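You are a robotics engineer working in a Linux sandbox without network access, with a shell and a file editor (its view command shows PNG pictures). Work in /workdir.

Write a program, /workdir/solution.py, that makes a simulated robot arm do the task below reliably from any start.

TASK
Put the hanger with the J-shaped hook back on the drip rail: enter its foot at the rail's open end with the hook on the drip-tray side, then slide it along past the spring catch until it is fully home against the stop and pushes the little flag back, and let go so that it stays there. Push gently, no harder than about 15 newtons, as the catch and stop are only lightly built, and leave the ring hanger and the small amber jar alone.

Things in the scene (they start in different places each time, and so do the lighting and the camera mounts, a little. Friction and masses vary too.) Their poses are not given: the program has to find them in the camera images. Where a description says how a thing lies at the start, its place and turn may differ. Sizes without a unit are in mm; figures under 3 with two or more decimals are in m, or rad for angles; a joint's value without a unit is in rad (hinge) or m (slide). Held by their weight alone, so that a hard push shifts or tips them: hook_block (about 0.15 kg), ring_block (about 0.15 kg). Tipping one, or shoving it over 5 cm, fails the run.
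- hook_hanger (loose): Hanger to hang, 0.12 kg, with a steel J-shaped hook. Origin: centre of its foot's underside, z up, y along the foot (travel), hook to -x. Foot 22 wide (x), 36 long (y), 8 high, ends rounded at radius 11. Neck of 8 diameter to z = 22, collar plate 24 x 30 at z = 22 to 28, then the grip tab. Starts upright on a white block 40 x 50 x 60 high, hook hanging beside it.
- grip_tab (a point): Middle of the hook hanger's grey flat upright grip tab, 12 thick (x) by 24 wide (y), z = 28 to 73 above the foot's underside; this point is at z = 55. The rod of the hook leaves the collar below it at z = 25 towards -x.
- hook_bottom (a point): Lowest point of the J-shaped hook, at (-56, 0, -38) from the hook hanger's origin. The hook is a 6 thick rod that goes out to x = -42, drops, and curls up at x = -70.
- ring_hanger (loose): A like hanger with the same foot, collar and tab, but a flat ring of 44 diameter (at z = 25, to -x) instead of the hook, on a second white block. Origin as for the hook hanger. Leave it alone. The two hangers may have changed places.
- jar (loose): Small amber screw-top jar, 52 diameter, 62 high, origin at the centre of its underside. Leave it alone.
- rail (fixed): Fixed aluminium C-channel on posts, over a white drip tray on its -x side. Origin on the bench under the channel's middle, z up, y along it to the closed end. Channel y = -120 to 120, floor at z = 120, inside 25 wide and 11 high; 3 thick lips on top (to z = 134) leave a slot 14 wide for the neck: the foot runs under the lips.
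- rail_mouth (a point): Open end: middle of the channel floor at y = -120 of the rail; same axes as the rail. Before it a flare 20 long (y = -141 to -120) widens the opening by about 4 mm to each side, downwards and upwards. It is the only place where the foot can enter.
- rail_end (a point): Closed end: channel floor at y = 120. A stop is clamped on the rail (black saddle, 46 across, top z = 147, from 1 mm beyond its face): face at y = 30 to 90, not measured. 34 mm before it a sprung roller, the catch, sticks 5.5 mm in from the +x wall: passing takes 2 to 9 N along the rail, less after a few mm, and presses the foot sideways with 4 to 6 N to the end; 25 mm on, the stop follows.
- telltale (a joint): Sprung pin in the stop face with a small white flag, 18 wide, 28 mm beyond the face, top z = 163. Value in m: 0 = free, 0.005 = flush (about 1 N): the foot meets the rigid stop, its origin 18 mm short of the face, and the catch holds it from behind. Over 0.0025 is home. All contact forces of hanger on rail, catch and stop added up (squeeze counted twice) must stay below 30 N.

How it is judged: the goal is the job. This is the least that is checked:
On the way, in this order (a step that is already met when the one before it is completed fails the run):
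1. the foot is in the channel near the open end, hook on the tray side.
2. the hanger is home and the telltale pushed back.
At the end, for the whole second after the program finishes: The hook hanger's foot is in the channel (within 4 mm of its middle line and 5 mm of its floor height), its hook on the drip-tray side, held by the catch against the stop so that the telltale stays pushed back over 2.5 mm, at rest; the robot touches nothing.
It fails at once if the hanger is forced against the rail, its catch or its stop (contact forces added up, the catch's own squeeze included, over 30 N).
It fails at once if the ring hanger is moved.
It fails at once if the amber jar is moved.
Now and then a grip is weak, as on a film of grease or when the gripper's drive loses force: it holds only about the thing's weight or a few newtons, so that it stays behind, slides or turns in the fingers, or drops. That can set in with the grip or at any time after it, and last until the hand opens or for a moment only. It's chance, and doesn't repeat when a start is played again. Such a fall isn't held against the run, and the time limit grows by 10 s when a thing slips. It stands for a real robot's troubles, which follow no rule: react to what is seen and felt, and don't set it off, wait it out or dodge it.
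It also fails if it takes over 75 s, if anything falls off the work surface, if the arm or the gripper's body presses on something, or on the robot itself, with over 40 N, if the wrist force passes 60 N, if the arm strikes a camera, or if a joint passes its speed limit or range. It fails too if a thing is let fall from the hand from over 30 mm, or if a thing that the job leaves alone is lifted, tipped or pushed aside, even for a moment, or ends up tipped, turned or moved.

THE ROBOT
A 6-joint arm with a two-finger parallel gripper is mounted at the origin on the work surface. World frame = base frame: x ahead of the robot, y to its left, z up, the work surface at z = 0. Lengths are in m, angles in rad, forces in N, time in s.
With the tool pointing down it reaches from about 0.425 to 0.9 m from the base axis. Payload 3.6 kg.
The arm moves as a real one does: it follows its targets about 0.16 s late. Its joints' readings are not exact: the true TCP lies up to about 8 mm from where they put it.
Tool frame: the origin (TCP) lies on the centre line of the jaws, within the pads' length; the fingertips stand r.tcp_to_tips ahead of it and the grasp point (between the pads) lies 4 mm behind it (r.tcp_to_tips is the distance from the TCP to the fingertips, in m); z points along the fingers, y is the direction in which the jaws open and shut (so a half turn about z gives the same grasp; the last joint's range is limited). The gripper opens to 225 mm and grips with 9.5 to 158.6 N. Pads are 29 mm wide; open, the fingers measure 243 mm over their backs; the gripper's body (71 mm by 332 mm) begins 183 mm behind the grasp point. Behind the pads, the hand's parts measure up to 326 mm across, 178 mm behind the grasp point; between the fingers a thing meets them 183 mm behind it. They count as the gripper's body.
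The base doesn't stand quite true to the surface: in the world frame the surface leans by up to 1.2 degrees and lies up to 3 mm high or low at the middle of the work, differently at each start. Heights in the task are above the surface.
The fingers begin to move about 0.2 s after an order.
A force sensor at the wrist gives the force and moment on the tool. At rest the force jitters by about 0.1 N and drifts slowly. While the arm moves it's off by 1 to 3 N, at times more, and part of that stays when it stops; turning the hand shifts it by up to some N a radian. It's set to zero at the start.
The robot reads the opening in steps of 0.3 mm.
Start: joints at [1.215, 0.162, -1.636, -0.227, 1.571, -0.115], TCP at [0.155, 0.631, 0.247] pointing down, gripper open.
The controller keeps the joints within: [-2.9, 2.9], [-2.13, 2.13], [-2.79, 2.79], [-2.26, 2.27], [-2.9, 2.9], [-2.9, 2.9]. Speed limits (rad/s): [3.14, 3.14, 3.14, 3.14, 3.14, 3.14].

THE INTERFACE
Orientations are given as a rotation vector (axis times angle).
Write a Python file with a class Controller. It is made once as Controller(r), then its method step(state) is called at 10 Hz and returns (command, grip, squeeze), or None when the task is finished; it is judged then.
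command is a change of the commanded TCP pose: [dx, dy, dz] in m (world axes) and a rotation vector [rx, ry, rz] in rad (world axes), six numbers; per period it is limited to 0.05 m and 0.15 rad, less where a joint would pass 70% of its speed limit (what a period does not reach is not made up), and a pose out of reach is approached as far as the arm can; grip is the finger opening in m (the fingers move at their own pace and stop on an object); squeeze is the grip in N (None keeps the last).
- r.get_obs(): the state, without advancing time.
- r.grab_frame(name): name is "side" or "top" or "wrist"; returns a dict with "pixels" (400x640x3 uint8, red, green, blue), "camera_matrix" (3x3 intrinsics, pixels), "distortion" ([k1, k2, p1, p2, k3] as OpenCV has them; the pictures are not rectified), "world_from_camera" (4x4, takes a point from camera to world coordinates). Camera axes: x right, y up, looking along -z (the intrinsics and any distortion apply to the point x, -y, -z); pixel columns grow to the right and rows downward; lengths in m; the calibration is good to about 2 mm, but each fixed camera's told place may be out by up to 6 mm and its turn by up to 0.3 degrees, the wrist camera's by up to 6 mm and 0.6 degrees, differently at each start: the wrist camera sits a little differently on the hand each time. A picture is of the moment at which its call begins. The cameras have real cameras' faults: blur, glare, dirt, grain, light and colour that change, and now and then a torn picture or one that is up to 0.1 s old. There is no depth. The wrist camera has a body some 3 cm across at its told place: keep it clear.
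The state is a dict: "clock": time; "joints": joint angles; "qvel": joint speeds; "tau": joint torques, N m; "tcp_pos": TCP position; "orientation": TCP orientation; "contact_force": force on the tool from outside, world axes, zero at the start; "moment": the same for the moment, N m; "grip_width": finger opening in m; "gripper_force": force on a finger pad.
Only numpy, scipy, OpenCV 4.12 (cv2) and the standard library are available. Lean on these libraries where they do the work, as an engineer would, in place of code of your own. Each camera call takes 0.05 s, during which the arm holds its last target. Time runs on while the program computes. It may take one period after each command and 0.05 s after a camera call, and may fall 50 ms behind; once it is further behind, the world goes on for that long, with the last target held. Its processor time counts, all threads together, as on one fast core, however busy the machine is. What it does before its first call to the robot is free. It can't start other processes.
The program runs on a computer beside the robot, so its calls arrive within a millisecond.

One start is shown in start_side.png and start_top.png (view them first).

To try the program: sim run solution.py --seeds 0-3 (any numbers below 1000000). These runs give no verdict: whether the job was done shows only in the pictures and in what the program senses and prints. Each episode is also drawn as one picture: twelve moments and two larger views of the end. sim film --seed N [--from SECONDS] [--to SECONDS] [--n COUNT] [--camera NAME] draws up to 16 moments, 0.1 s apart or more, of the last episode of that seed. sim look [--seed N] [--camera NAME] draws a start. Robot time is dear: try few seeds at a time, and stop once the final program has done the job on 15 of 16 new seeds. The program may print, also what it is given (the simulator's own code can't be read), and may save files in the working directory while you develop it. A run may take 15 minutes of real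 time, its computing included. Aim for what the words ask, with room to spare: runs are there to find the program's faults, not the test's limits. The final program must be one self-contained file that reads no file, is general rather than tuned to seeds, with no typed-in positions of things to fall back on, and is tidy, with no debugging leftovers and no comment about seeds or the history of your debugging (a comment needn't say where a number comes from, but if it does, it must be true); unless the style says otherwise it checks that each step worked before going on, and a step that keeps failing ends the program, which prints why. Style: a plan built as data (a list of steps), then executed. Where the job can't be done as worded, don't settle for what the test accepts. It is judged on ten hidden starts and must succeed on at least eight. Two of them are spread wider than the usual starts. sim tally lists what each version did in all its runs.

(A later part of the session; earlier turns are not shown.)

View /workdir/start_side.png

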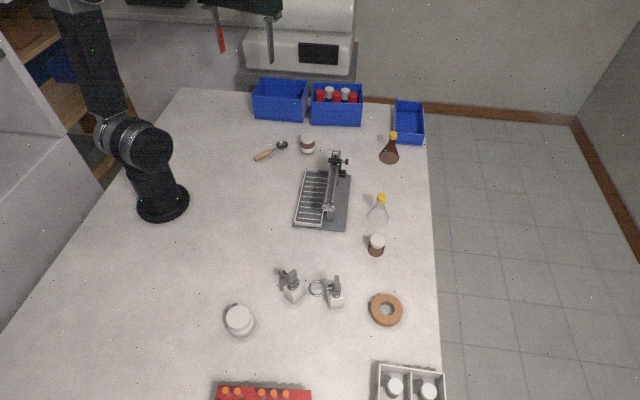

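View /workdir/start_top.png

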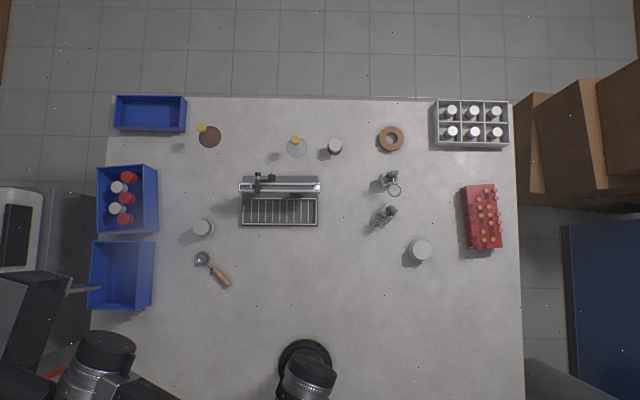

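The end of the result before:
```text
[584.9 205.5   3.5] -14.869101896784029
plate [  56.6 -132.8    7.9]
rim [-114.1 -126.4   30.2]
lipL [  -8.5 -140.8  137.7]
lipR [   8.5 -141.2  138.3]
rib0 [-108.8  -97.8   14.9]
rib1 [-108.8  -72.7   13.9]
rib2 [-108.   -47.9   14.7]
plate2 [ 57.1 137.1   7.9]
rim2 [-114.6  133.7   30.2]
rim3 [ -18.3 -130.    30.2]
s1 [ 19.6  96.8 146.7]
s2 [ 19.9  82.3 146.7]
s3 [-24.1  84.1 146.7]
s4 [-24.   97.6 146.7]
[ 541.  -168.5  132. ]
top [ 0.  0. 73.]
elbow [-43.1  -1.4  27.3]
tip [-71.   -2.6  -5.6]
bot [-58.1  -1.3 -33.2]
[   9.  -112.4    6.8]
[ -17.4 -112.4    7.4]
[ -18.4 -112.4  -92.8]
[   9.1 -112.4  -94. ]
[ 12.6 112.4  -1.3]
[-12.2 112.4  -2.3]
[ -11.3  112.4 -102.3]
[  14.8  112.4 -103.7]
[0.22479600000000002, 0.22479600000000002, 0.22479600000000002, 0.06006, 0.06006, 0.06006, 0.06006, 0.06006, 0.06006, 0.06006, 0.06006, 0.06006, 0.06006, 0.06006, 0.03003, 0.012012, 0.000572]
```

```bash
cd /workdir; cat > dev/probe2.py <<'E'
import numpy as np, pickle, os
class Controller:
    def __init__(s,r):
        fr=[]
        for n in ('top','side','wrist')*2:
            o=r.get_obs();f=r.grab_frame(n);f['obs']=o;f['name']=n;fr.append(f)
        i=0
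        while os.path.exists(f'data/s_{i}.pkl'): i+=1
        pickle.dump(fr,open(f'data/s_{i}.pkl','xb'));print(i)
    def step(s,st): return None
E
time sim run dev/probe2.py --seeds 0-15 | grep -v peaks | tr '\n' ' '; ls data
python3 -c "
import cv2,numpy as np,pickle
ims=[pickle.load(open(f'data/s_{s}.pkl','rb'))[2]['pixels'][190:350,:,::-1] for s in range(15)]
cv2.imwrite('pics/m.png',np.vstack([np.hstack(ims[i:i+3]) for i in range(0,15,3)]))"
```

View /workdir/pics/m.png

```text
seed 0: ran (1.6 s)   printed:     0 seed 1: ran (1.6 s)   printed:     3 seed 2: ran (1.6 s)   printed:     1 seed 3: ran (1.6 s)   printed:     2 seed 4: ran (1.6 s)   printed:     4 seed 5: ran (1.6 s)   printed:     5 seed 6: ran (1.6 s)   printed:     7 seed 7: ran (1.6 s)   printed:     6 seed 8: ran (1.6 s)   printed:     8 seed 9: ran (1.6 s)   printed:     10 seed 10: ran (1.6 s)   printed:     9 seed 11: ran (1.6 s)   printed:     11 seed 12: ran (1.6 s)   printed:     12 seed 13: ran (1.6 s)   printed:     13 seed 14: ran (1.6 s)   printed:     14 seed 15: ran (1.6 s)   printed:     15 16 run p1.pkl
s_0.pkl
s_1.pkl
s_10.pkl
s_11.pkl
s_12.pkl
s_13.pkl
s_14.pkl
s_15.pkl
s_2.pkl
s_3.pkl
s_4.pkl
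s_5.pkl
s_6.pkl
s_7.pkl
s_8.pkl
s_9.pkl

real	0m21.605s
user	0m0.026s
sys	0m0.012s
```

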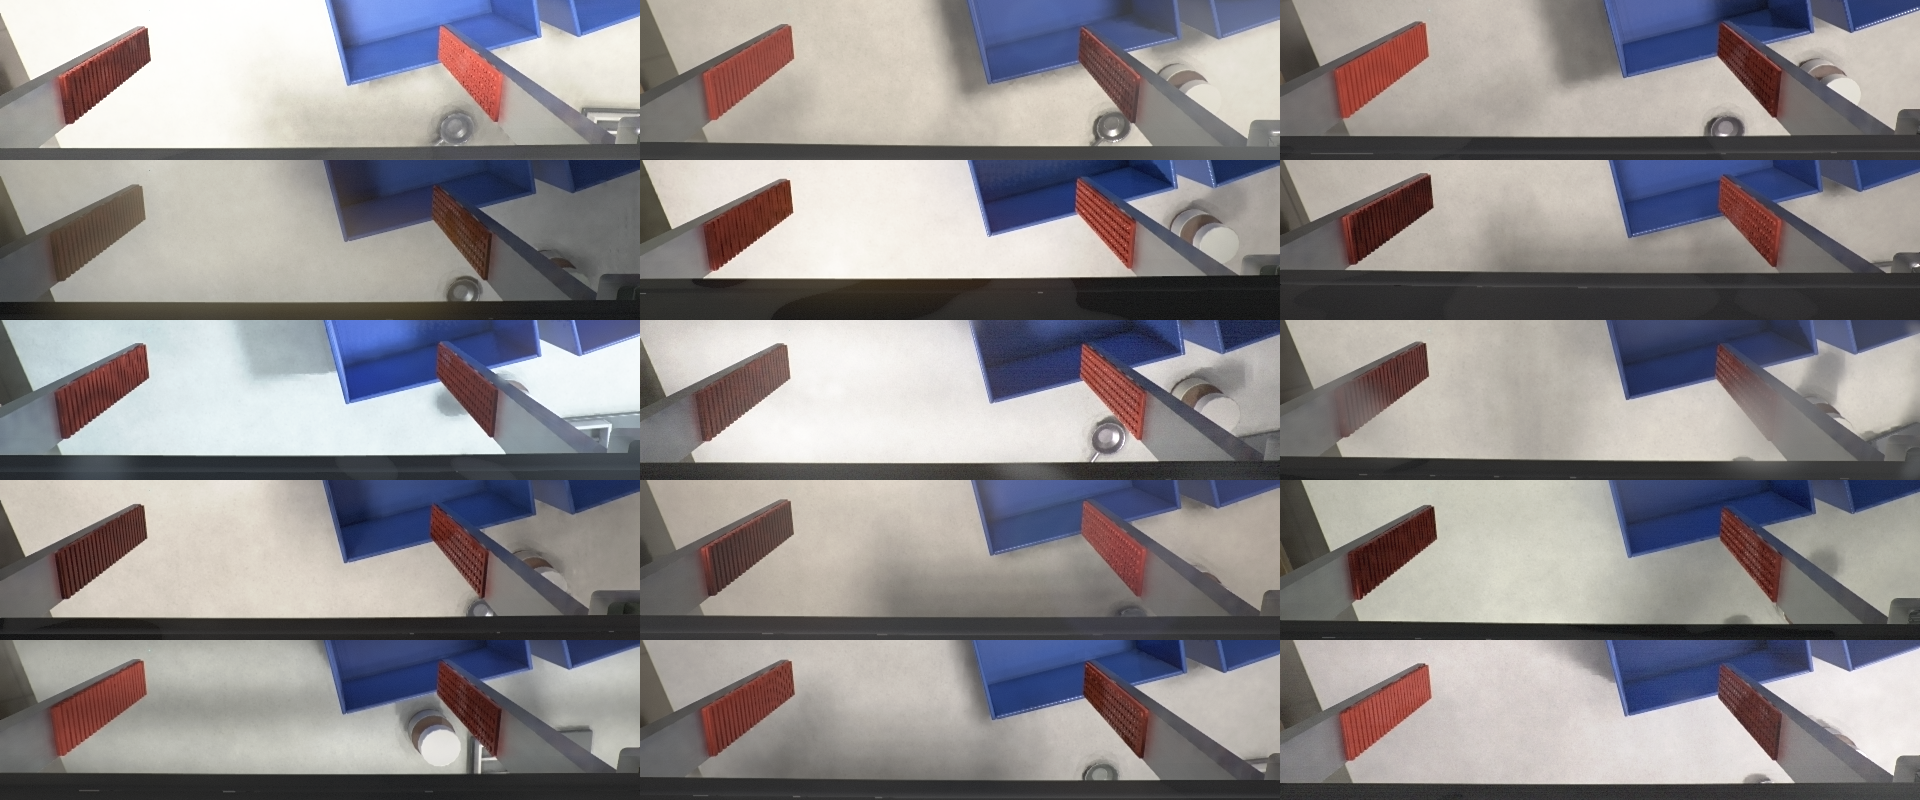

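```bash
cd /workdir; cat > dev/vis.py <<'E'
import functools
import itertools

import cv2
import numpy as np
from scipy.ndimage import map_coordinates, maximum_filter
from scipy.optimize import least_squares
from scipy.spatial.transform import Rotation

cv2.setNumThreads(1)
MM = 1e-3
DEG = np.pi / 180
X, Y, Z = np.eye(3)
inv = np.linalg.inv


# ---------------------------------------------------------------- poses (4x4, in m)

def pose(p=(0, 0, 0), rotvec=(0, 0, 0)):
    T = np.eye(4)
    T[:3, :3] = cv2.Rodrigues(np.array(rotvec, float))[0]
    T[:3, 3] = p
    return T


def shift(x=0, y=0, z=0):
    """A translation given in mm."""
    return pose(np.array([x, y, z]) * MM)


def apply(T, points):
    return points @ T[:3, :3].T + T[:3, 3]


def rotvec(T):
    return Rotation.from_matrix(T[:3, :3]).as_rotvec()


def yaw_of(T):
    return np.arctan2(T[1, 0], T[0, 0])


def unit(v):
    return v / (np.linalg.norm(v, axis=-1, keepdims=True) + 1e-12)


# ---------------------------------------------------------------- edge models (built in mm)

def hidden(points, eye, boxes):
    """Which points cannot be seen from the eye because of the axis-aligned boxes."""
    if not len(boxes):
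        return np.zeros(len(points), bool)
    ray = (eye - points)[:, None] + 1e-12
    a = (boxes[:, 0] + 0.2 * MM - points[:, None]) / ray
    b = (boxes[:, 1] - 0.2 * MM - points[:, None]) / ray
    enter, leave = np.minimum(a, b).max(2), np.maximum(a, b).min(2)
    return ((enter < leave) & (leave > 0) & (enter < 1)).any(1)


class Shape:
    """Sample points on a thing's edges, and the solid boxes that can hide them."""

    def __init__(self, spacing):
        self.spacing = spacing
        self.rows = np.zeros((0, 14))
        self.solids = np.zeros((0, 2, 3))

    def edge(self, a, b, bright=(0, 0, 0), radius=0, faces=((0, 0, 0), (0, 0, 0))):
        a, b = np.array(a, float), np.array(b, float)
        n = max(1, round(np.linalg.norm(b - a) / self.spacing))
        points = a + (np.arange(n)[:, None] + 0.5) / n * (b - a)
        rest = np.r_[unit(b - a), bright, radius * MM, np.ravel(faces)]
        rows = np.c_[points * MM, np.tile(rest, (n, 1))]
        self.rows = np.vstack([self.rows, rows]) if len(self.rows) else rows

    def solid(self, lo, hi):
        self.solids = np.vstack([self.solids, np.sort([[lo, hi]], axis=1) * MM])

    def dark_box(self, lo, hi):
        self.solid(lo, hi)
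        for i, j, k in ((0, 1, 2), (1, 2, 0), (2, 0, 1)):
            for sj, sk in itertools.product((-1, 1), repeat=2):
                a = np.array(lo, float)
                a[j], a[k] = (hi if sj > 0 else lo)[j], (hi if sk > 0 else lo)[k]
                b = a.copy()
                b[i] = hi[i]
                self.edge(a, b, faces=(sj * np.eye(3)[j], sk * np.eye(3)[k]))

    def dark_rod(self, points, radius):
        for a, b in zip(points[:-1], points[1:]):
            self.edge(a, b, radius=radius)
            self.edge(b, a, radius=radius)

    def bright_strip(self, a, b, width):
        side = unit(np.cross(np.subtract(b, a), Z))
        for s in (side, -side):
            self.edge(a + s * width / 2, b + s * width / 2, bright=-s)

    def seen_from(self, eye):
        """Visible samples: points, tangents, and whether it is known which side is brighter
        (if so, the tangent runs with the brighter side on its right in the picture)."""
        points, tangents, bright, radius, faces = np.split(self.rows, [3, 6, 9, 10], axis=1)
        sight = unit(points - eye)
        right = unit(np.cross(sight, tangents))
        points = points + radius * right
        one, two = faces[:, :3], faces[:, 3:]
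        lit_one, lit_two = (one * sight).sum(1) < 0, (two * sight).sum(1) < 0
        outline = (lit_one != lit_two)[:, None]
        bright = bright + (radius > 0) * right + outline * (one + two)
        side = np.sign((bright * right).sum(1))
        keep = (lit_one | lit_two | ~faces.any(1)) & ~hidden(points, eye, self.solids)
        tangents = np.where(side[:, None] < 0, -tangents, tangents)
        return points[keep], tangents[keep], side[keep] != 0


def hanger_shape(kind, q=(-42,25,-21,14,-7,3,-52,22)):
    s = Shape(spacing=3)
    s.dark_box((-6, -12, 28), (6, 12, 73))
    s.dark_box((-12, -15, 22), (12, 15, 28))
    if kind == "hook":
        bend = [(q[0]-q[3] + q[3] * np.cos(a), 0, q[2] - q[3] * np.sin(a)) for a in np.linspace(0, np.pi, 7)]
        s.dark_rod([(-12, 0, q[1]), (q[0], 0, q[1])] + bend + [(q[0]-2*q[3], 0, q[4])], q[5])
    else:
        ring = [(q[6] + q[7] * np.cos(a), q[7] * np.sin(a), 25) for a in np.linspace(0, 2 * np.pi, 11)]
        s.dark_rod([(-12, 0, 25)] + ring, 2.5)
    return s


RQ=(7,15.5,57,135,8,-112.5,128,30,4,-98.5,24.6,14,3,116,8.5)
def rail_shape(q=RQ):
    s = Shape(spacing=6)
    s.solid((-15.5, -120, 117), (15.5, 120, 120))
    s.solid((-20, -141, 113), (20, -120, 116))
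    s.solid((-115, -130, 8), (-111, 130, 29))
    s.solid((-24, 30, 115), (50, 120, 147))
    s.solid((16, -20, 115), (45, 30, 140))
    s.solid((-15, -105, 8), (15, -65, 117))
    for k in (-1, 1):
        s.solid((k * 7, -120, 131), (k * 15.5, 120, 134))
        s.solid((k * 8.5, -141, 134), (k * 19, -120, 136))
        s.edge((k * q[0], -118, 134), (k * q[0], 26, 134), bright=k * X)
        s.edge((k * q[1], -118, 134), (k * q[1], -22 if k > 0 else 26, 134), bright=-k * X)
        s.edge((k * q[14], -139, 137.6), (k * q[14], -122, 134.4), bright=k * X)
        s.edge((-10, k * q[3], q[4]), (54, k * q[3], q[4]), bright=k * Y)
        s.bright_strip(np.array([-110, k * q[6], q[7]]), np.array([-22, k * q[6], q[7]]), q[8])
    s.edge((-7, -141, q[13]), (0, -141, q[13]), bright=-Y)
    s.edge((0, -141, q[13]), (7, -141, q[13]), bright=-Y)
    s.edge((q[2], -130, q[4]), (q[2], 130, q[4]), bright=X)
    s.bright_strip(np.array([q[5], -126, q[7]]), np.array([q[5], 126, q[7]]), q[8])
    for y in q[9] + q[10] * np.arange(9):
        s.bright_strip(np.array([-100, y, q[11]]), np.array([-28, y, q[11]]), q[12])
    return s


PQ=(13,-94,0,3,14,35.5,-200,6.5,13)
def hand_shape(opening,q=PQ):
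    """The pads' outlines and the edge of the gripper's body, in the tool frame."""
    s = Shape(spacing=4)
    for k in (-1, 1):
        y = k * (opening / MM / 2+q[2])
        s.edge((-q[0], y, q[1]+3), (-q[0], y, 4), bright=-X)
        s.edge((-11, y, q[7]), (11, y, q[7]), bright=Z)
        s.edge((q[4], y+k*q[3], q[1]+3), (q[4], y+k*q[3], 4), bright=X)
        s.edge((-11, y+k*q[3], q[1]), (11, y+k*q[3], q[1]), bright=-Z)
    s.edge((q[5], -30, q[6]), (q[5], 80, q[6]), bright=X)
    return s


def hand_solids(opening):
    y = opening / MM / 2
    return MM * np.array([[(-16, y, -190), (16, y + 13, 9)], [(-16, -y - 13, -190), (16, -y, 9)],
                          [(-45, -170, -260), (45, 170, -180)]])


# ---------------------------------------------------------------- pictures

@functools.lru_cache
def undistort_maps(matrix, distortion, size):
    K = np.reshape(matrix, (3, 3))
    return cv2.initUndistortRectifyMap(K, np.array(distortion), None, K, size, cv2.CV_32FC1)


class View:
    """An undistorted picture with its camera's pose (x right, y down, z ahead)."""

    def __init__(self, frame, tool=None, opening=None):
        self.K = frame["camera_matrix"]
        maps = undistort_maps(tuple(self.K.ravel()), tuple(frame["distortion"]), frame["pixels"].shape[1::-1])
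        self.rgb = cv2.remap(cv2.medianBlur(frame["pixels"], 1), *maps, cv2.INTER_CUBIC,
                             borderMode=cv2.BORDER_REPLICATE).astype(np.float32)
        self.camera = frame["world_from_camera"] @ np.diag([1, -1, -1, 1])
        self.tool, self.opening = tool, opening
        self.use(self.rgb.mean(2))

    def use(self, image):
        """Choose the one-channel image in which edges are looked for."""
        self.image = np.log(cv2.GaussianBlur(image, (0, 0), 0.7) + 30)
        self.gx = cv2.Sobel(self.image, cv2.CV_32F, 1, 0, scale=1 / 8)
        self.gy = cv2.Sobel(self.image, cv2.CV_32F, 0, 1, scale=1 / 8)

    def project(self, points):
        p = apply(inv(self.camera), points)
        return p[..., :2] / p[..., 2:] * self.K.diagonal()[:2] + self.K[:2, 2]

    def inside(self, uv, margin=6):
        return ((uv > margin) & (uv < np.array(self.image.shape[::-1]) - margin - 1)).all(-1)

    def edges(self, shape, T):
        """The samples of a shape at pose T that this picture shows: points, image normals, polarity."""
        points, tangents, polar = shape.seen_from(apply(inv(T), self.camera[:3, 3]))
        world = apply(T, points)
        uv = self.project(world)
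        along = unit(self.project(apply(T, points + MM * tangents)) - uv)
        keep = self.inside(uv)
        if self.opening is not None:
            to_tool = inv(self.tool)
            keep &= ~hidden(apply(to_tool, world), apply(to_tool, self.camera[:3, 3]), hand_solids(self.opening))
        return points[keep], np.c_[-along[:, 1], along[:, 0]][keep], polar[keep]

    def contrast(self, uv, normals):
        """Brightness slope across an edge, squashed into -1..1; uv is (samples, places, 2)."""
        uv = uv.astype(np.float32)
        gx, gy = (cv2.remap(g, uv, None, cv2.INTER_LINEAR) for g in (self.gx, self.gy))
        return gx * normals[:, :1] + gy * normals[:, 1:], np.hypot(gx, gy)


def search(view, shape, poses, offsets):
    """The best of the poses, each moved by each of the world offsets: (score, pose)."""
    best = (0.0, poses[0])
    for T in poses:
        points, normals, polar = view.edges(shape, T)
        if polar.sum() < 10:
            continue
        points, normals = points[polar][::2], normals[polar][::2]
        slope, size = view.contrast(view.project(apply(T, points)[:, None] + offsets), normals)
        scores = (slope / (size + 0.03)).mean(0)
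        if scores.max() > best[0]:
            best = (scores.max(), pose(offsets[scores.argmax()]) @ T)
    return best


def grid(reach, step, axes=(X, Y)):
    ticks = np.arange(-reach, reach + step / 2, step) * MM
    return np.array(list(itertools.product(ticks, repeat=len(axes)))) @ np.array(axes)


def match_edges(view, shape, T, reach):
    """For each visible sample, the likeliest picture edge within reach (pixels) across it."""
    points, normals, polar = view.edges(shape, T)
    if not len(points):
        return points, normals, np.zeros((0, 2)), np.zeros(0)
    steps = np.arange(-reach - 0.5, reach + 0.6, 0.5)
    uv = view.project(apply(T, points))
    slope, size = view.contrast(uv[:, None] + steps[:, None] * normals[:, None], normals)
    slope = np.where(polar[:, None], slope, np.abs(slope))
    before, at, after = slope[:, :-2], slope[:, 1:-1], slope[:, 2:]
    peak = (at > before) & (at >= after) & (at > 0.75 * size[:, 1:-1]) & (at > 0.008)
    merit = peak * at / (np.abs(at) + 0.04)
    i = np.arange(len(points)), (merit * np.exp(-0.5 * (steps[1:-1] / reach) ** 2)).argmax(1)
    bend = np.minimum(before[i] - 2 * at[i] + after[i], -1e-9)
    offset = steps[1:-1][i[1]] + np.clip(0.25 * (before[i] - after[i]) / bend, -0.25, 0.25)
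    return points, normals, uv + offset[:, None] * normals, merit[i] * np.where(polar, 1, 0.5)


def fit(sightings, start, sigma, reaches=(4, 3, 2, 1.5), expected=None):
    """Refine a pose on picture edges. A sighting is (view, shape, frame): the shape lies at
    frame @ pose. sigma is how far (mm, degrees; own axes) the pose may be from the expected one.
    Returns the pose and the share of the edges that were found where it puts them."""
    expected = start if expected is None else expected
    sigma = np.array(sigma) * np.repeat([MM, DEG], 3)
    first = inv(expected) @ start
    x = np.r_[first[:3, 3], rotvec(first)] / sigma

    def moved(x):
        return expected @ pose(*np.split(x * sigma, 2))

    def misses(x):
        T = moved(x)
        return np.concatenate([((view.project(apply(frame @ T, points)) - found) * normals).sum(1)
                               for (view, _, frame), (points, normals, found, _) in zip(sightings, matches)])

    for reach in reaches:
        matches = [match_edges(view, shape, frame @ moved(x), reach) for view, shape, frame in sightings]
        merit = np.concatenate([m[3] for m in matches])
        if np.count_nonzero(merit) < 12:
            return start, 0.0
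        for _ in range(2):
            weight = np.sqrt(merit / (1 + (misses(x) / (0.3 * reach)) ** 2))
            x = least_squares(lambda x: np.r_[weight * misses(x), x], x, method="lm", max_nfev=15).x
    return moved(x), np.mean((merit > 0) & (np.abs(misses(x)) < 1))
E
cat > dev/util.py <<'E'
import sys;sys.path.insert(0,'dev')
from vis import *
import pickle,time
np.set_printoptions(precision=2,suppress=True,linewidth=160)
def tool(f): return pose(f['obs']['tcp_pos'],f['obs']['orientation'])
def wv(f): return View(f,tool(f),f['obs']['grip_width'])
def six(T): return np.r_[T[:3,3]/MM,rotvec(T)/DEG]
def draw(v,items,size=160,k=4,centre=None,h=None):
    h=h or size
    uvs=[v.project(apply(T,v.edges(s,T)[0])) for s,T in items]
    c=centre if centre is not None else (uvs[0].mean(0) if len(uvs[0]) else (320,200))
    x=int(np.clip(c[0]-size/2,0,640-size));y=int(np.clip(c[1]-h/2,0,400-h))
    im=cv2.resize(v.rgb[y:y+h,x:x+size,::-1].clip(0,255).astype(np.uint8),None,fx=k,fy=k,interpolation=cv2.INTER_CUBIC)
    for uv in uvs:
        for p in uv: cv2.circle(im,tuple(np.round(((p-[x,y]+.5)*k-.5)*16).astype(int).tolist()),16,(0,255,0),-1,cv2.LINE_AA,4)
    return im
def sheet(ims,n,name='pics/m.png'):
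    ims=list(ims)
    while len(ims)%n: ims.append(ims[0]*0)
    cv2.imwrite(name,np.vstack([np.hstack(ims[i:i+n]) for i in range(0,len(ims),n)]))
E
cat > dev/t_hand.py <<'E'
from util import *
def padview(f):
    v=View(f);v.use(v.rgb[...,1:].mean(2));return v
def calib(fs,q=PQ):
    S=[(padview(f),hand_shape(f['obs']['grip_width'],q),tool(f)) for f in fs]
    v,s,F=S[0]
    sc,T=search(v,s,[F@shift(z=z) for z in(-4,0,4)],grid(9,1,(F[:3,0],F[:3,1])))
    T,sh=fit(S,inv(F)@T,(5,5,5,.6,.6,.6),(6,4,3,2,1.5),np.eye(4))
    return S,T,sc,sh
if __name__=='__main__':
  ims=[]
  for i in range(16):
    fr=pickle.load(open(f'data/s_{i}.pkl','rb'))
    t=time.time();S,T,sc,sh=calib([fr[2]]);print(i,six(T),round(sc,2),round(sh,2),time.time()-t)
    v,s,F=S[0]
    if i in(0,1,2,3,8,10): ims+=[draw(v,[(s,F@T)],centre=(120,270)),draw(v,[(s,F@T)],centre=(460,270))]
  sheet(ims,4)
E
OMP_NUM_THREADS=1 python3 dev/t_hand.py
```

View /workdir/pics/m.png

```text
0 [-2.23  1.94 -1.46  0.66 -0.44 -0.28] 0.62 0.76 0.07858133316040039
1 [-2.93  2.87  1.72 -0.19 -0.34  0.12] 0.65 0.73 0.07108092308044434
2 [ 1.31  1.29 -1.56  0.2  -0.32 -0.17] 0.73 0.81 0.07175016403198242
3 [-0.9  -3.11 -2.54 -0.24  0.55 -0.5 ] 0.63 0.73 0.07017707824707031
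4 [ 2.58  2.15  1.25  0.19  0.15 -0.14] 0.64 0.83 0.06581878662109375
5 [ 4.48  3.91  4.51 -0.31 -0.38 -0.  ] 0.66 0.59 0.06826257705688477
6 [ 0.51  0.71 -3.96  0.04  0.14 -0.24] 0.73 0.83 0.0643000602722168
7 [ 0.98  2.9   1.06  0.24  0.43 -0.23] 0.57 0.76 0.045722246170043945
8 [-0.41 -0.43 -1.98 -0.37 -0.65  0.04] 0.6 0.77 0.06886959075927734
9 [-1.34 -3.22  1.55 -0.    0.72 -0.43] 0.7 0.82 0.06340408325195312
10 [ 2.02  3.71 -2.4  -0.23 -0.26 -0.27] 0.53 0.76 0.06573653221130371
11 [-3.27  4.24  2.77 -0.23 -0.38 -0.03] 0.72 0.82 0.07176828384399414
12 [ 2.93  0.4  -2.84  0.34 -0.28  0.09] 0.66 0.84 0.04953479766845703
13 [ 1.9   4.63 -3.84 -0.76 -0.34 -0.37] 0.7 0.82 0.0461885929107666
14 [-0.89  2.45  0.22  0.29 -0.12 -0.02] 0.73 0.84 0.043087005615234375
15 [ 0.76 -3.45 -0.54  0.34 -0.37  0.4 ] 0.72 0.75 0.0456845760345459
```

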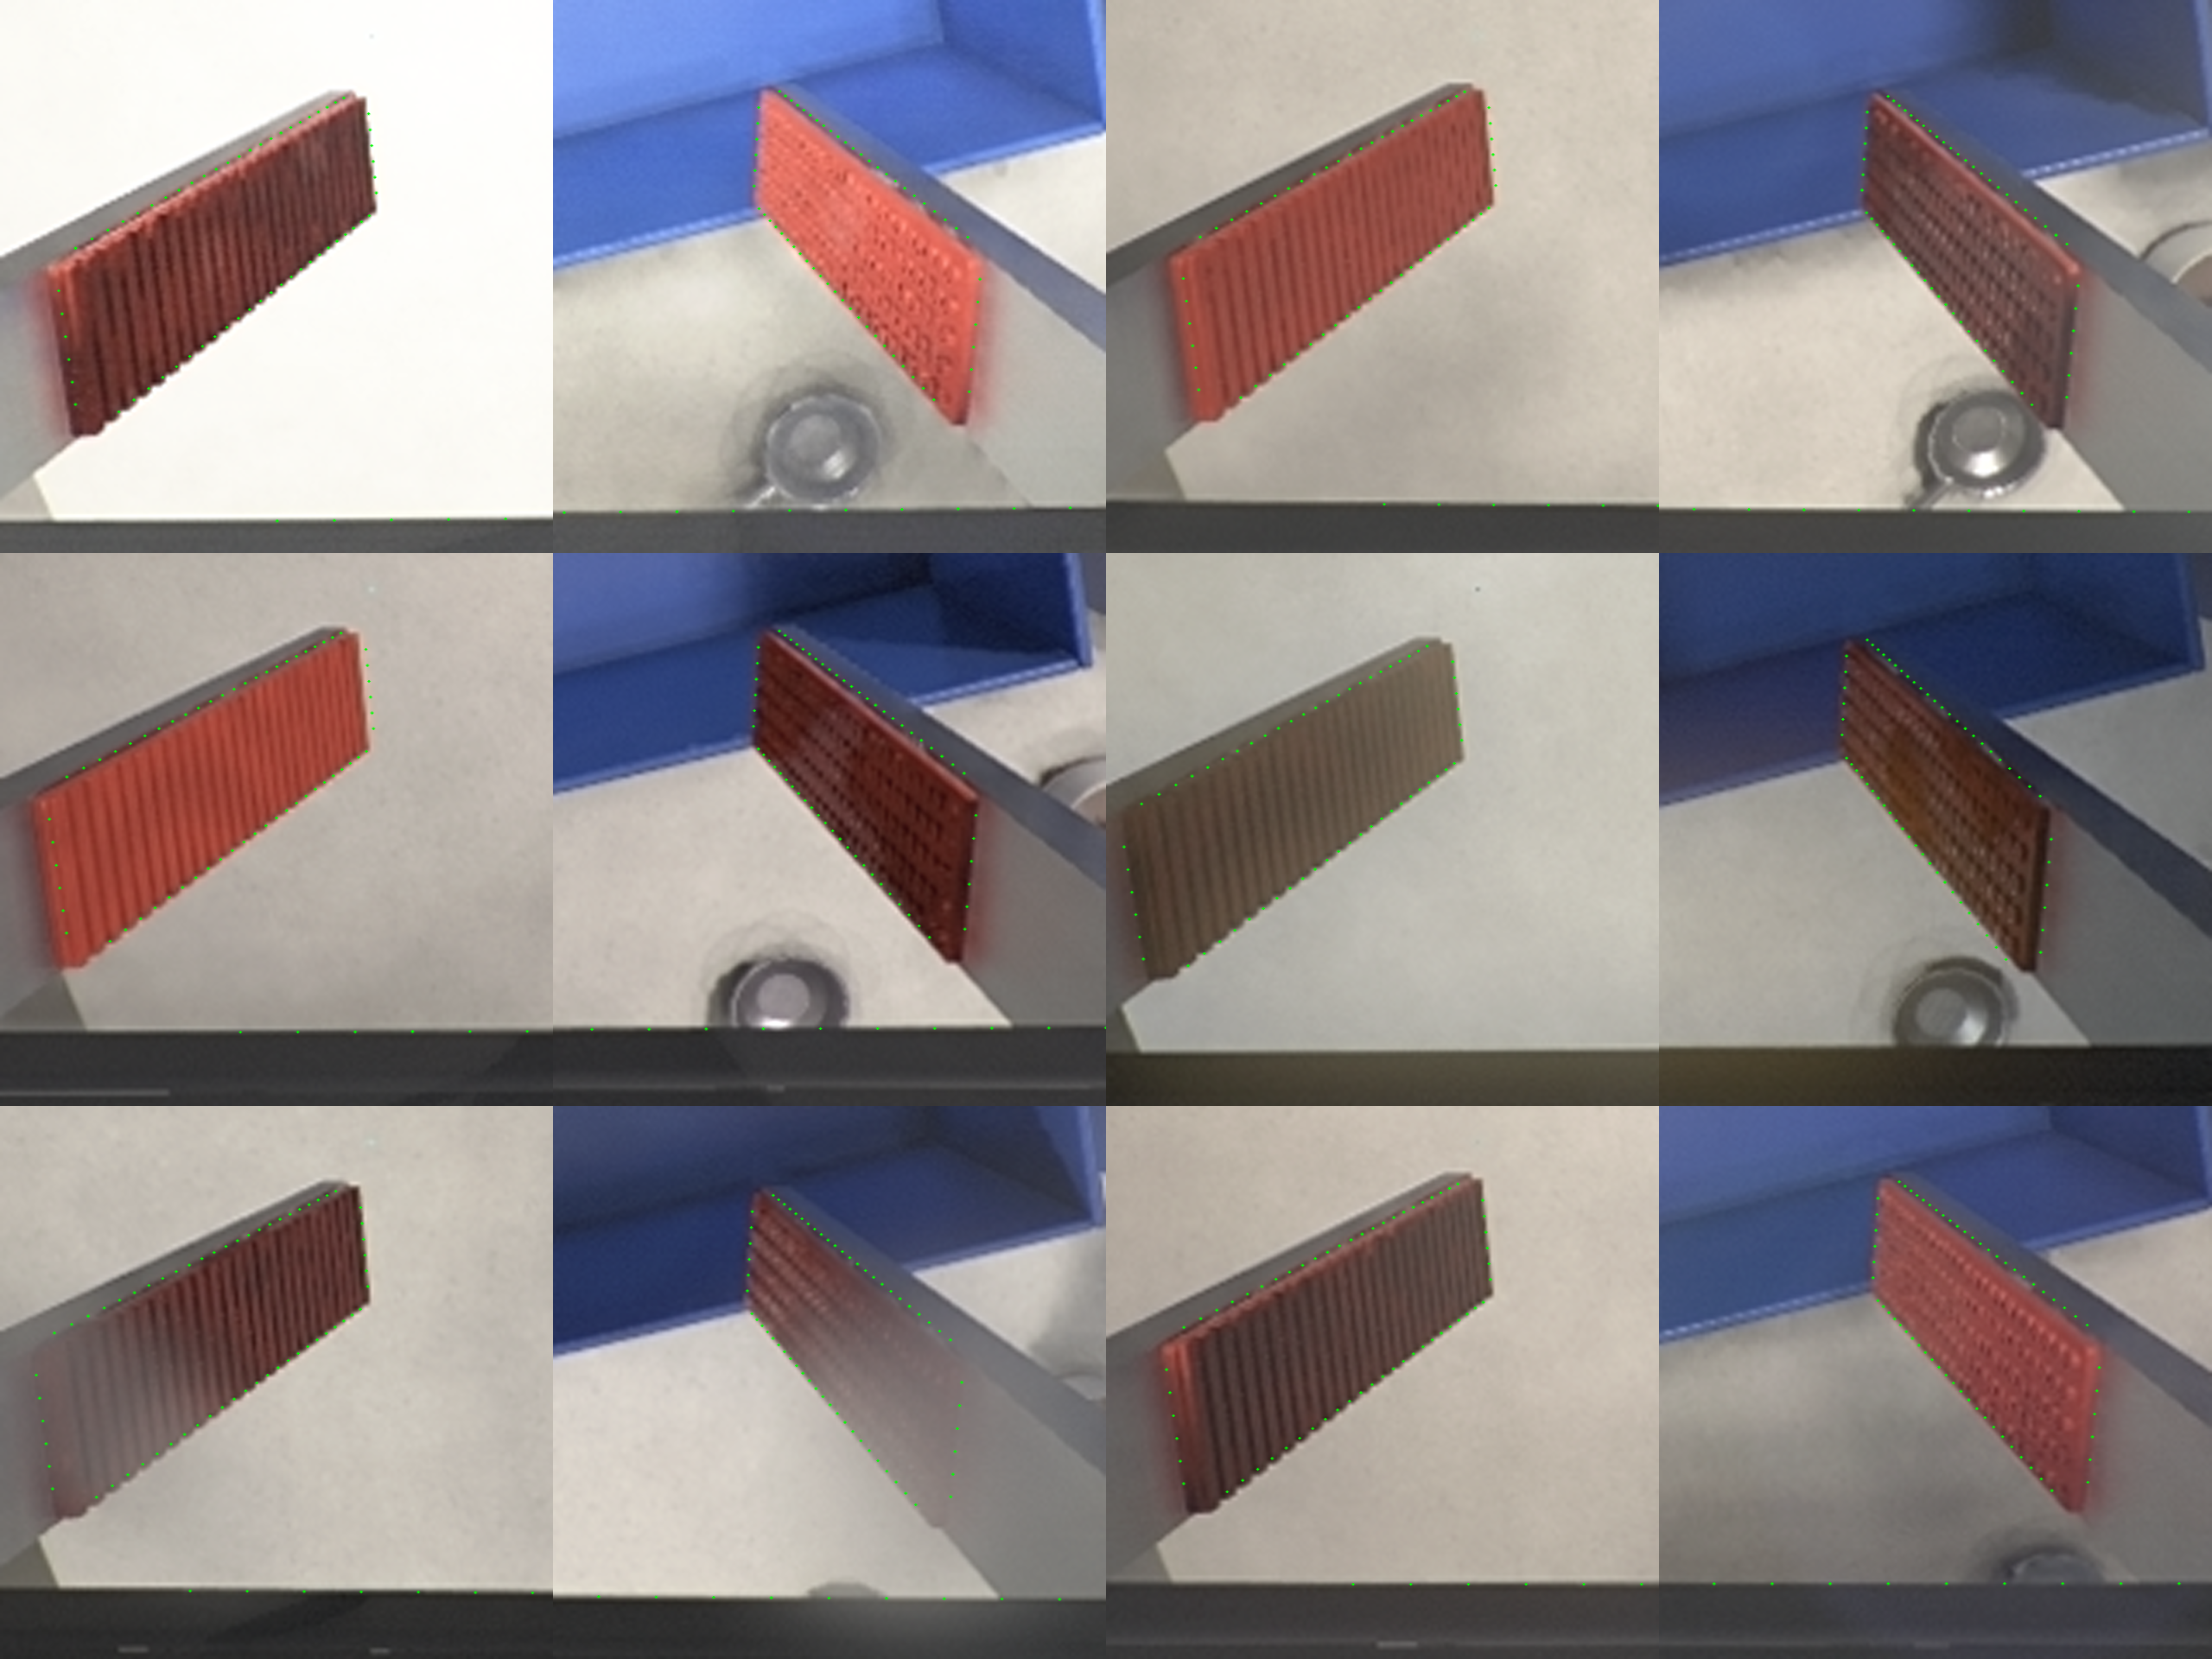

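```bash
cd /workdir; cat >> dev/vis.py <<'E'


# ---------------------------------------------------------------- first look, from the fixed cameras

CELL = 3 * MM
BENCH = np.stack(np.meshgrid(np.arange(0.24, 1.0, CELL), np.arange(-0.66, 0.66, CELL), indexing="ij"), -1)
REACHABLE = (np.linalg.norm(BENCH, axis=2) > 0.38) & (np.linalg.norm(BENCH, axis=2) < 0.92)


def plan_view(view, height):
    """The picture redrawn on the BENCH grid as if all it shows were at that height."""
    uv = view.project(np.dstack([BENCH, np.full(BENCH.shape[:2], height)]))
    return cv2.remap(view.rgb, uv.astype(np.float32), None, cv2.INTER_LINEAR, borderMode=cv2.BORDER_REPLICATE)


def rail_guesses(top):
    """Poses of the rail, best first, from matching a drawing of its plate and tray."""
    half = 64
    drawing = np.ones((2 * half + 1,) * 2, np.float32)
    x, y = np.meshgrid(*[np.arange(-half, half + 1) * CELL / MM] * 2, indexing="ij")
    x -= 30
    drawing[(x > -118) & (x < 57) & (np.abs(y) < 135)] = 0.35
    tray = (x > -115) & (x < -18) & (np.abs(y) < 130)
    drawing[tray & ((x < -110) | (np.abs(y) > 125) | (np.abs((y + 12.3) % 24.6 - 12.3) < 2))] = 1
    drawing[(np.abs(x) < 22) & (np.abs(y) < 125)] = 0.65
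    image = np.log(plan_view(top, 0.02).max(2) + 30)

    def detail(a):
        return cv2.GaussianBlur(a, (0, 0), 0.8) - 0.85 * cv2.GaussianBlur(a, (0, 0), 5)

    image = cv2.copyMakeBorder(detail(image), *[half] * 4, cv2.BORDER_REPLICATE)
    found = []
    for angle in range(0, 360, 4):
        turned = cv2.warpAffine(drawing, cv2.getRotationMatrix2D((half, half), angle, 1), drawing.shape, borderValue=1)
        score = cv2.matchTemplate(image, detail(turned), cv2.TM_CCOEFF_NORMED) * REACHABLE
        at = np.unravel_index(score.argmax(), score.shape)
        found.append((score[at], pose([*BENCH[at], 0], angle * DEG * Z) @ shift(x=30)))
    return sorted(found, key=lambda f: -f[0])


def hanger_guesses(top, side, rail):
    """Places, best first, where both fixed cameras see something small, dark and grey at tab height."""
    votes = []
    for view in (top, side):
        rgb = np.log(cv2.GaussianBlur(plan_view(view, 0.1), (0, 0), 1.3) + 30)
        rgb -= np.median(rgb[REACHABLE], axis=0)
        dark = cv2.morphologyEx(rgb.max(2), cv2.MORPH_BLACKHAT, np.ones((15, 15), np.uint8))
        votes.append(np.maximum(dark - np.ptp(rgb, axis=2), 0))
    score = np.sqrt(votes[0] * maximum_filter(votes[1], 7)) * REACHABLE
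    x, y, _ = apply(inv(rail), np.dstack([BENCH, score * 0])).transpose(2, 0, 1) / MM
    score[(x > -130) & (x < 70) & (y > -150) & (y < 170)] = 0
    peaks = (score == maximum_filter(score, 17)) & (score > 0.05)
    order = np.argsort(-score[peaks])
    return list(zip(score[peaks][order],BENCH[peaks][order]))
E
cat > dev/t_coarse.py <<'E'
from util import *
ims=[];S=rail_shape()
for i in range(16):
    fr=pickle.load(open(f'data/s_{i}.pkl','rb'))
    top,side=View(fr[0]),View(fr[1]);t=time.time()
    g=rail_guesses(top);t1=time.time();T=g[0][1]
    other=max(s for s,U in g if abs(six(inv(T)@U)[5])>20)
    h=hanger_guesses(top,side,T)
    print(i,'%.2f %.2f'%(g[0][0],other),six(T)[[0,1,5]],'%.2f %.2f'%(t1-t,time.time()-t1),[(round(float(s),2),*(p*1000).astype(int).tolist()) for s,p in h[:5]])
    im=draw(top,[(S,T)],400,1,(320,200),260)
    for n,(s,p) in enumerate(h[:5]):
        u=top.project(np.r_[p,.1])-[120,70];cv2.circle(im,tuple(u.astype(int).tolist()),9,(0,0,255));cv2.putText(im,str(n),tuple((u+8).astype(int).tolist()),0,.4,(255,0,0))
    ims.append(im)
sheet(ims,4)
E
OMP_NUM_THREADS=1 python3 dev/t_coarse.py
```

View /workdir/pics/m.png

```text
0 0.39 0.28 [607.84 201.73 -16.  ] 0.31 0.06 [(0.49, 783, -473), (0.48, 564, 648), (0.48, 537, -173), (0.42, 594, -296), (0.41, 498, 648)]
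1 0.48 0.33 [556.84 111.73 -16.  ] 0.29 0.05 [(0.67, 570, 648), (0.61, 639, -227), (0.55, 786, -467), (0.54, 498, -203), (0.53, 819, 327)]
2 0.40 0.29 [515.93 161.09   4.  ] 0.28 0.05 [(0.53, 555, -254), (0.51, 594, -338), (0.49, 783, -473), (0.39, 510, 612), (0.38, 579, 618)]
3 0.49 0.37 [472.84 173.27  16.  ] 0.30 0.06 [(0.56, 777, -479), (0.47, 441, -191), (0.4, 627, -269), (0.35, 765, 360), (0.28, 513, 627)]
4 0.44 0.29 [604.84  54.73 -16.  ] 0.29 0.05 [(0.4, 810, 297), (0.36, 777, -491), (0.28, 555, -170), (0.21, 603, -332), (0.19, 624, -149)]
5 0.45 0.29 [605.71 214.82  -8.  ] 0.28 0.05 [(0.42, 411, -257), (0.41, 651, -323), (0.41, 564, 648), (0.4, 816, 348), (0.33, 774, -473)]
6 0.42 0.28 [539.71 241.82  -8.  ] 0.28 0.05 [(0.56, 459, -251), (0.55, 423, -152), (0.34, 780, -476), (0.31, 564, 648), (0.31, 351, 330)]
7 0.50 0.33 [533.93 204.91  -4.  ] 0.28 0.05 [(0.48, 783, -476), (0.42, 483, -206), (0.4, 576, -317), (0.3, 459, 627), (0.27, 528, 405)]
8 0.45 0.41 [563.34 210.24  12.  ] 0.28 0.05 [(0.62, 780, -485), (0.52, 429, -278), (0.48, 630, -359), (0.33, 459, -347), (0.31, 795, 312)]
9 0.37 0.24 [647.34  71.76 -12.  ] 0.28 0.05 [(0.54, 780, -467), (0.46, 651, -335), (0.46, 771, 315), (0.34, 741, 345), (0.3, 462, 378)]
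10 0.48 0.32 [554.71  82.18   8.  ] 0.28 0.05 [(0.46, 789, -467), (0.45, 558, 639), (0.42, 768, 291), (0.39, 624, 585), (0.39, 627, -257)]
11 0.58 0.36 [478.84  87.73 -16.  ] 0.29 0.05 [(0.42, 777, -491), (0.4, 591, -347), (0.38, 819, 351), (0.33, 576, -257), (0.23, 621, 582)]
12 0.60 0.41 [452.34 263.76 -12.  ] 0.28 0.06 [(0.56, 534, -404), (0.47, 426, -170), (0.45, 816, 348), (0.43, 795, -452), (0.23, 735, -71)]
13 0.38 0.26 [620.71 163.82  -8.  ] 0.28 0.05 [(0.63, 564, 648), (0.54, 495, 645), (0.51, 501, -170), (0.47, 633, 645), (0.39, 615, -332)]
14 0.47 0.39 [530.34  39.24  12.  ] 0.28 0.05 [(0.42, 549, -245), (0.39, 753, -527), (0.37, 750, -482), (0.37, 516, -221), (0.35, 489, -176)]
15 0.46 0.39 [559.84  36.73 -16.  ] 0.33 0.06 [(0.58, 648, -353), (0.52, 528, -260), (0.39, 825, 345), (0.35, 774, -494), (0.32, 792, 378)]
```

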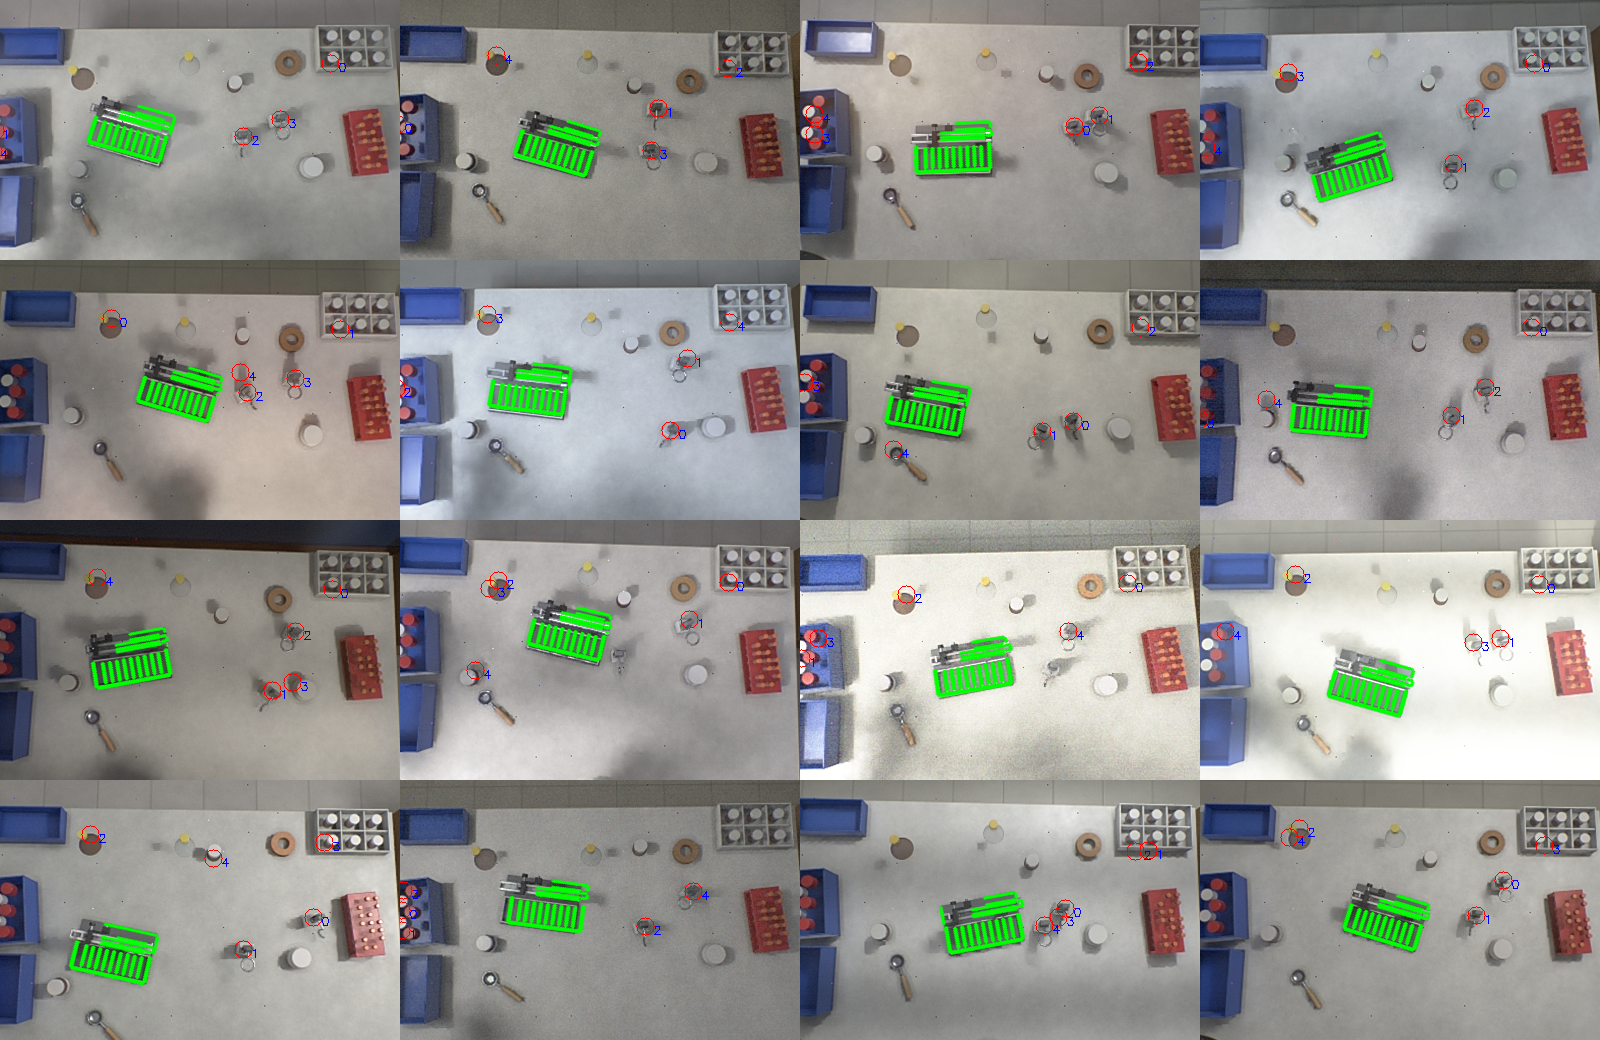

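```bash
cd /workdir; cat > dev/t_coarse2.py <<'E'
from util import *
ims=[];S=rail_shape();H=hanger_shape('hook');G=hanger_shape('ring')
for i in range(16):
    fr=pickle.load(open(f'data/s_{i}.pkl','rb'))
    top,side=View(fr[0]),View(fr[1])
    g=rail_guesses(top);T=g[0][1]
    out=[]
    for s,U in (g[0],[x for x in g if abs(six(inv(T)@x[1])[5])>20][0]):
        sc,V=search(top,S,[U@pose(rotvec=a*DEG*Z) for a in (-2,0,2)],grid(12,1.5))
        V,sh=fit([(top,S,np.eye(4))],V,(10,10,3,.3,.3,3),(2,1.5));out+=[sc,sh,*six(inv(U)@V)[[0,1,5]]]
    print(i,np.array(out))
    h=hanger_guesses(top,side,T);t=time.time()
    r=[]
    for s,p in h[:16]:
        P=[pose([*p,.06],a*DEG*Z) for a in range(0,360,15)]
        a=search(top,H,P,grid(12,2));b=search(side,H,[a[1]@pose(rotvec=k*DEG*Z) for k in(-10,0,10)],grid(16,2))
        r.append((a[0]+b[0],a[0],b[0],s,*six(a[1])[[0,1,5]]))
    r.sort(reverse=True);print(np.array(r[:4]),time.time()-t,len(h))
E
OMP_NUM_THREADS=1 python3 dev/t_coarse2.py
```

```text
0 [  0.49   0.78 -12.36  -0.43  -0.     0.15   0.24   1.43   0.51  -0.04]
[[   1.09    0.4     0.69    0.48  545.   -172.      0.  ]
 [   0.73    0.33    0.4     0.22  631.    653.   -120.  ]
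 [   0.67    0.48    0.19    0.48  562.    650.   -120.  ]
 [   0.67    0.39    0.28    0.42  598.   -289.    120.  ]] 0.6285727024078369 34
1 [ 0.6   0.83 -4.98  2.95  2.04  0.15  0.22  3.81 -3.77 -1.99]
[[   1.15    0.46    0.69    0.61  649.   -226.      0.  ]
 [   0.93    0.49    0.44    0.32  659.    594.   -105.  ]
 [   0.86    0.4     0.45    0.41  630.    655.   -120.  ]
 [   0.79    0.47    0.32    0.34  461.    645.    -90.  ]] 0.4926595687866211 42
2 [ 0.6   0.82 -7.88 -0.81 -1.92  0.17  0.28 -1.23 -4.07  0.12]
[[   0.79    0.36    0.43    0.53  559.   -249.    135.  ]
 [   0.76    0.3     0.46    0.33  653.    597.   -105.  ]
 [   0.76    0.4     0.36    0.27  426.    370.    -90.  ]
 [   0.7     0.51    0.2     0.31  384.    253.     90.  ]] 0.5422565937042236 41
3 [ 0.55  0.8  -1.02  1.85  0.    0.17  0.25  2.41 -2.11  0.41]
[[   1.01    0.43    0.58    0.4   633.   -260.     15.  ]
 [   0.88    0.41    0.47    0.47  439.   -198.    -30.  ]
 [   0.79    0.29    0.5     0.35  755.    358.   -120.  ]
 [   0.68    0.41    0.27    0.17  623.    583.   -120.  ]] 0.5653891563415527 22
4 [  0.67   0.82  -0.83   2.88   2.     0.2    0.18 -12.25  -7.08   2.  ]
[[   0.97    0.32    0.65    0.28  557.   -159.     45.  ]
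 [   0.69    0.37    0.32    0.21  605.   -321.    120.  ]
 [   0.67    0.36    0.31    0.17  648.    579.   -105.  ]
 [   0.66    0.31    0.35    0.4   800.    291.   -135.  ]] 0.5005688667297363 27
5 [  0.61   0.83 -11.99   1.22   0.19   0.16   0.28  -2.56  -8.88  -0.01]
[[   0.92    0.47    0.45    0.42  417.   -266.    -30.  ]
 [   0.87    0.45    0.41    0.24  631.    653.   -105.  ]
 [   0.82    0.41    0.41    0.22  457.    621.    -90.  ]
 [   0.79    0.25    0.55    0.4   808.    338.   -120.  ]] 0.4923241138458252 30
6 [ 0.6   0.8  -2.69 -0.59 -1.81  0.03  0.1  12.31  5.4   2.39]
[[   1.05    0.47    0.59    0.55  433.   -145.    -45.  ]
 [   0.98    0.39    0.59    0.56  469.   -250.     15.  ]
 [   0.85    0.49    0.36    0.24  457.    577.    -90.  ]
 [   0.81    0.39    0.43    0.13  651.    594.   -105.  ]] 0.5082330703735352 33
7 [ 0.6   0.79 -2.11  1.06 -0.02  0.15  0.25 11.46 -3.24  0.18]
[[   0.8     0.46    0.35    0.3   457.    633.    -75.  ]
 [   0.8     0.31    0.48    0.26  773.    352.   -120.  ]
 [   0.72    0.34    0.39    0.42  487.   -203.    -30.  ]
 [   0.72    0.42    0.3     0.1   429.    528.    -90.  ]] 0.4877941608428955 39
8 [  0.63   0.82   0.42  -1.52  -1.93   0.13   0.13 -12.55  -3.99   2.51]
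[[   1.06    0.55    0.5     0.52  423.   -285.    -30.  ]
 [   0.96    0.27    0.69    0.26  621.   -573.     90.  ]
 [   0.88    0.53    0.35    0.28  645.    572.   -105.  ]
 [   0.74    0.33    0.41    0.62  778.   -492.    135.  ]] 0.49931955337524414 24
9 [  0.62   0.8  -12.36   0.44   0.     0.36   0.58   2.93   0.62  -0.  ]
[[   0.85    0.21    0.64    0.21  624.   -570.     90.  ]
 [   0.83    0.3     0.53    0.46  765.    303.   -120.  ]
 [   0.79    0.37    0.42    0.46  653.   -342.      0.  ]
 [   0.79    0.36    0.42    0.23  524.    -94.     15.  ]] 0.48882317543029785 25
10 [ 0.64  0.86 -2.75  1.9   2.    0.16  0.24 -4.32 -0.06 -0.16]
[[   1.03    0.43    0.59    0.38  509.   -193.    -15.  ]
 [   0.78    0.49    0.29    0.29  637.    651.   -105.  ]
 [   0.73    0.43    0.29    0.37  476.    582.    -75.  ]
 [   0.71    0.37    0.34    0.39  615.   -252.    120.  ]] 0.48807239532470703 27
11 [ 0.63  0.84  0.88 -1.32 -0.03  0.19  0.25 -8.68 -2.47 -1.34]
[[   1.01    0.38    0.64    0.33  574.   -270.     15.  ]
 [   0.82    0.48    0.34    0.4   583.   -352.    120.  ]
 [   0.65    0.42    0.23    0.09  448.    624.     90.  ]
 [   0.64    0.31    0.33    0.38  807.    345.   -135.  ]] 0.5015048980712891 23
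12 [  0.66   0.76   1.6    0.62   0.24   0.41   0.51 -12.05  -1.03  -0.  ]
[[   0.97    0.4     0.58    0.47  432.   -181.    -75.  ]
 [   0.92    0.56    0.36    0.56  536.   -417.     30.  ]
 [   0.68    0.38    0.3     0.13  635.    575.   -120.  ]
 [   0.62    0.38    0.24    0.43  793.   -455.     75.  ]] 0.5102427005767822 33
13 [ 0.47  0.72 -1.2   1.    0.06  0.09  0.16 -3.78 -1.96  0.27]
[[   0.83    0.43    0.4     0.27  467.    637.    -75.  ]
 [   0.83    0.31    0.52    0.26  762.    365.   -120.  ]
 [   0.83    0.38    0.45    0.47  633.    655.   -105.  ]
 [   0.81    0.44    0.37    0.39  617.   -327.    -60.  ]] 0.5334973335266113 36
14 [  0.6    0.8   -0.01   0.01   0.01   0.17   0.19 -11.75  13.67   0.04]
[[   1.12    0.51    0.61    0.32  642.    584.   -105.  ]
 [   0.96    0.4     0.56    0.17  618.    656.   -105.  ]
 [   0.86    0.39    0.48    0.39  747.   -540.    105.  ]
 [   0.83    0.37    0.46    0.37  746.   -479.    105.  ]] 0.49257993698120117 31
15 [ 0.64  0.88  1.87 -0.62  0.32  0.12  0.11  5.83 -7.86  3.12]
[[   0.9     0.5     0.39    0.15  649.    587.   -105.  ]
 [   0.77    0.36    0.4     0.16  431.    525.    -90.  ]
 [   0.76    0.47    0.3     0.58  644.   -342.    120.  ]
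 [   0.74    0.44    0.3     0.52  530.   -253.    120.  ]] 0.48725056648254395 42
```

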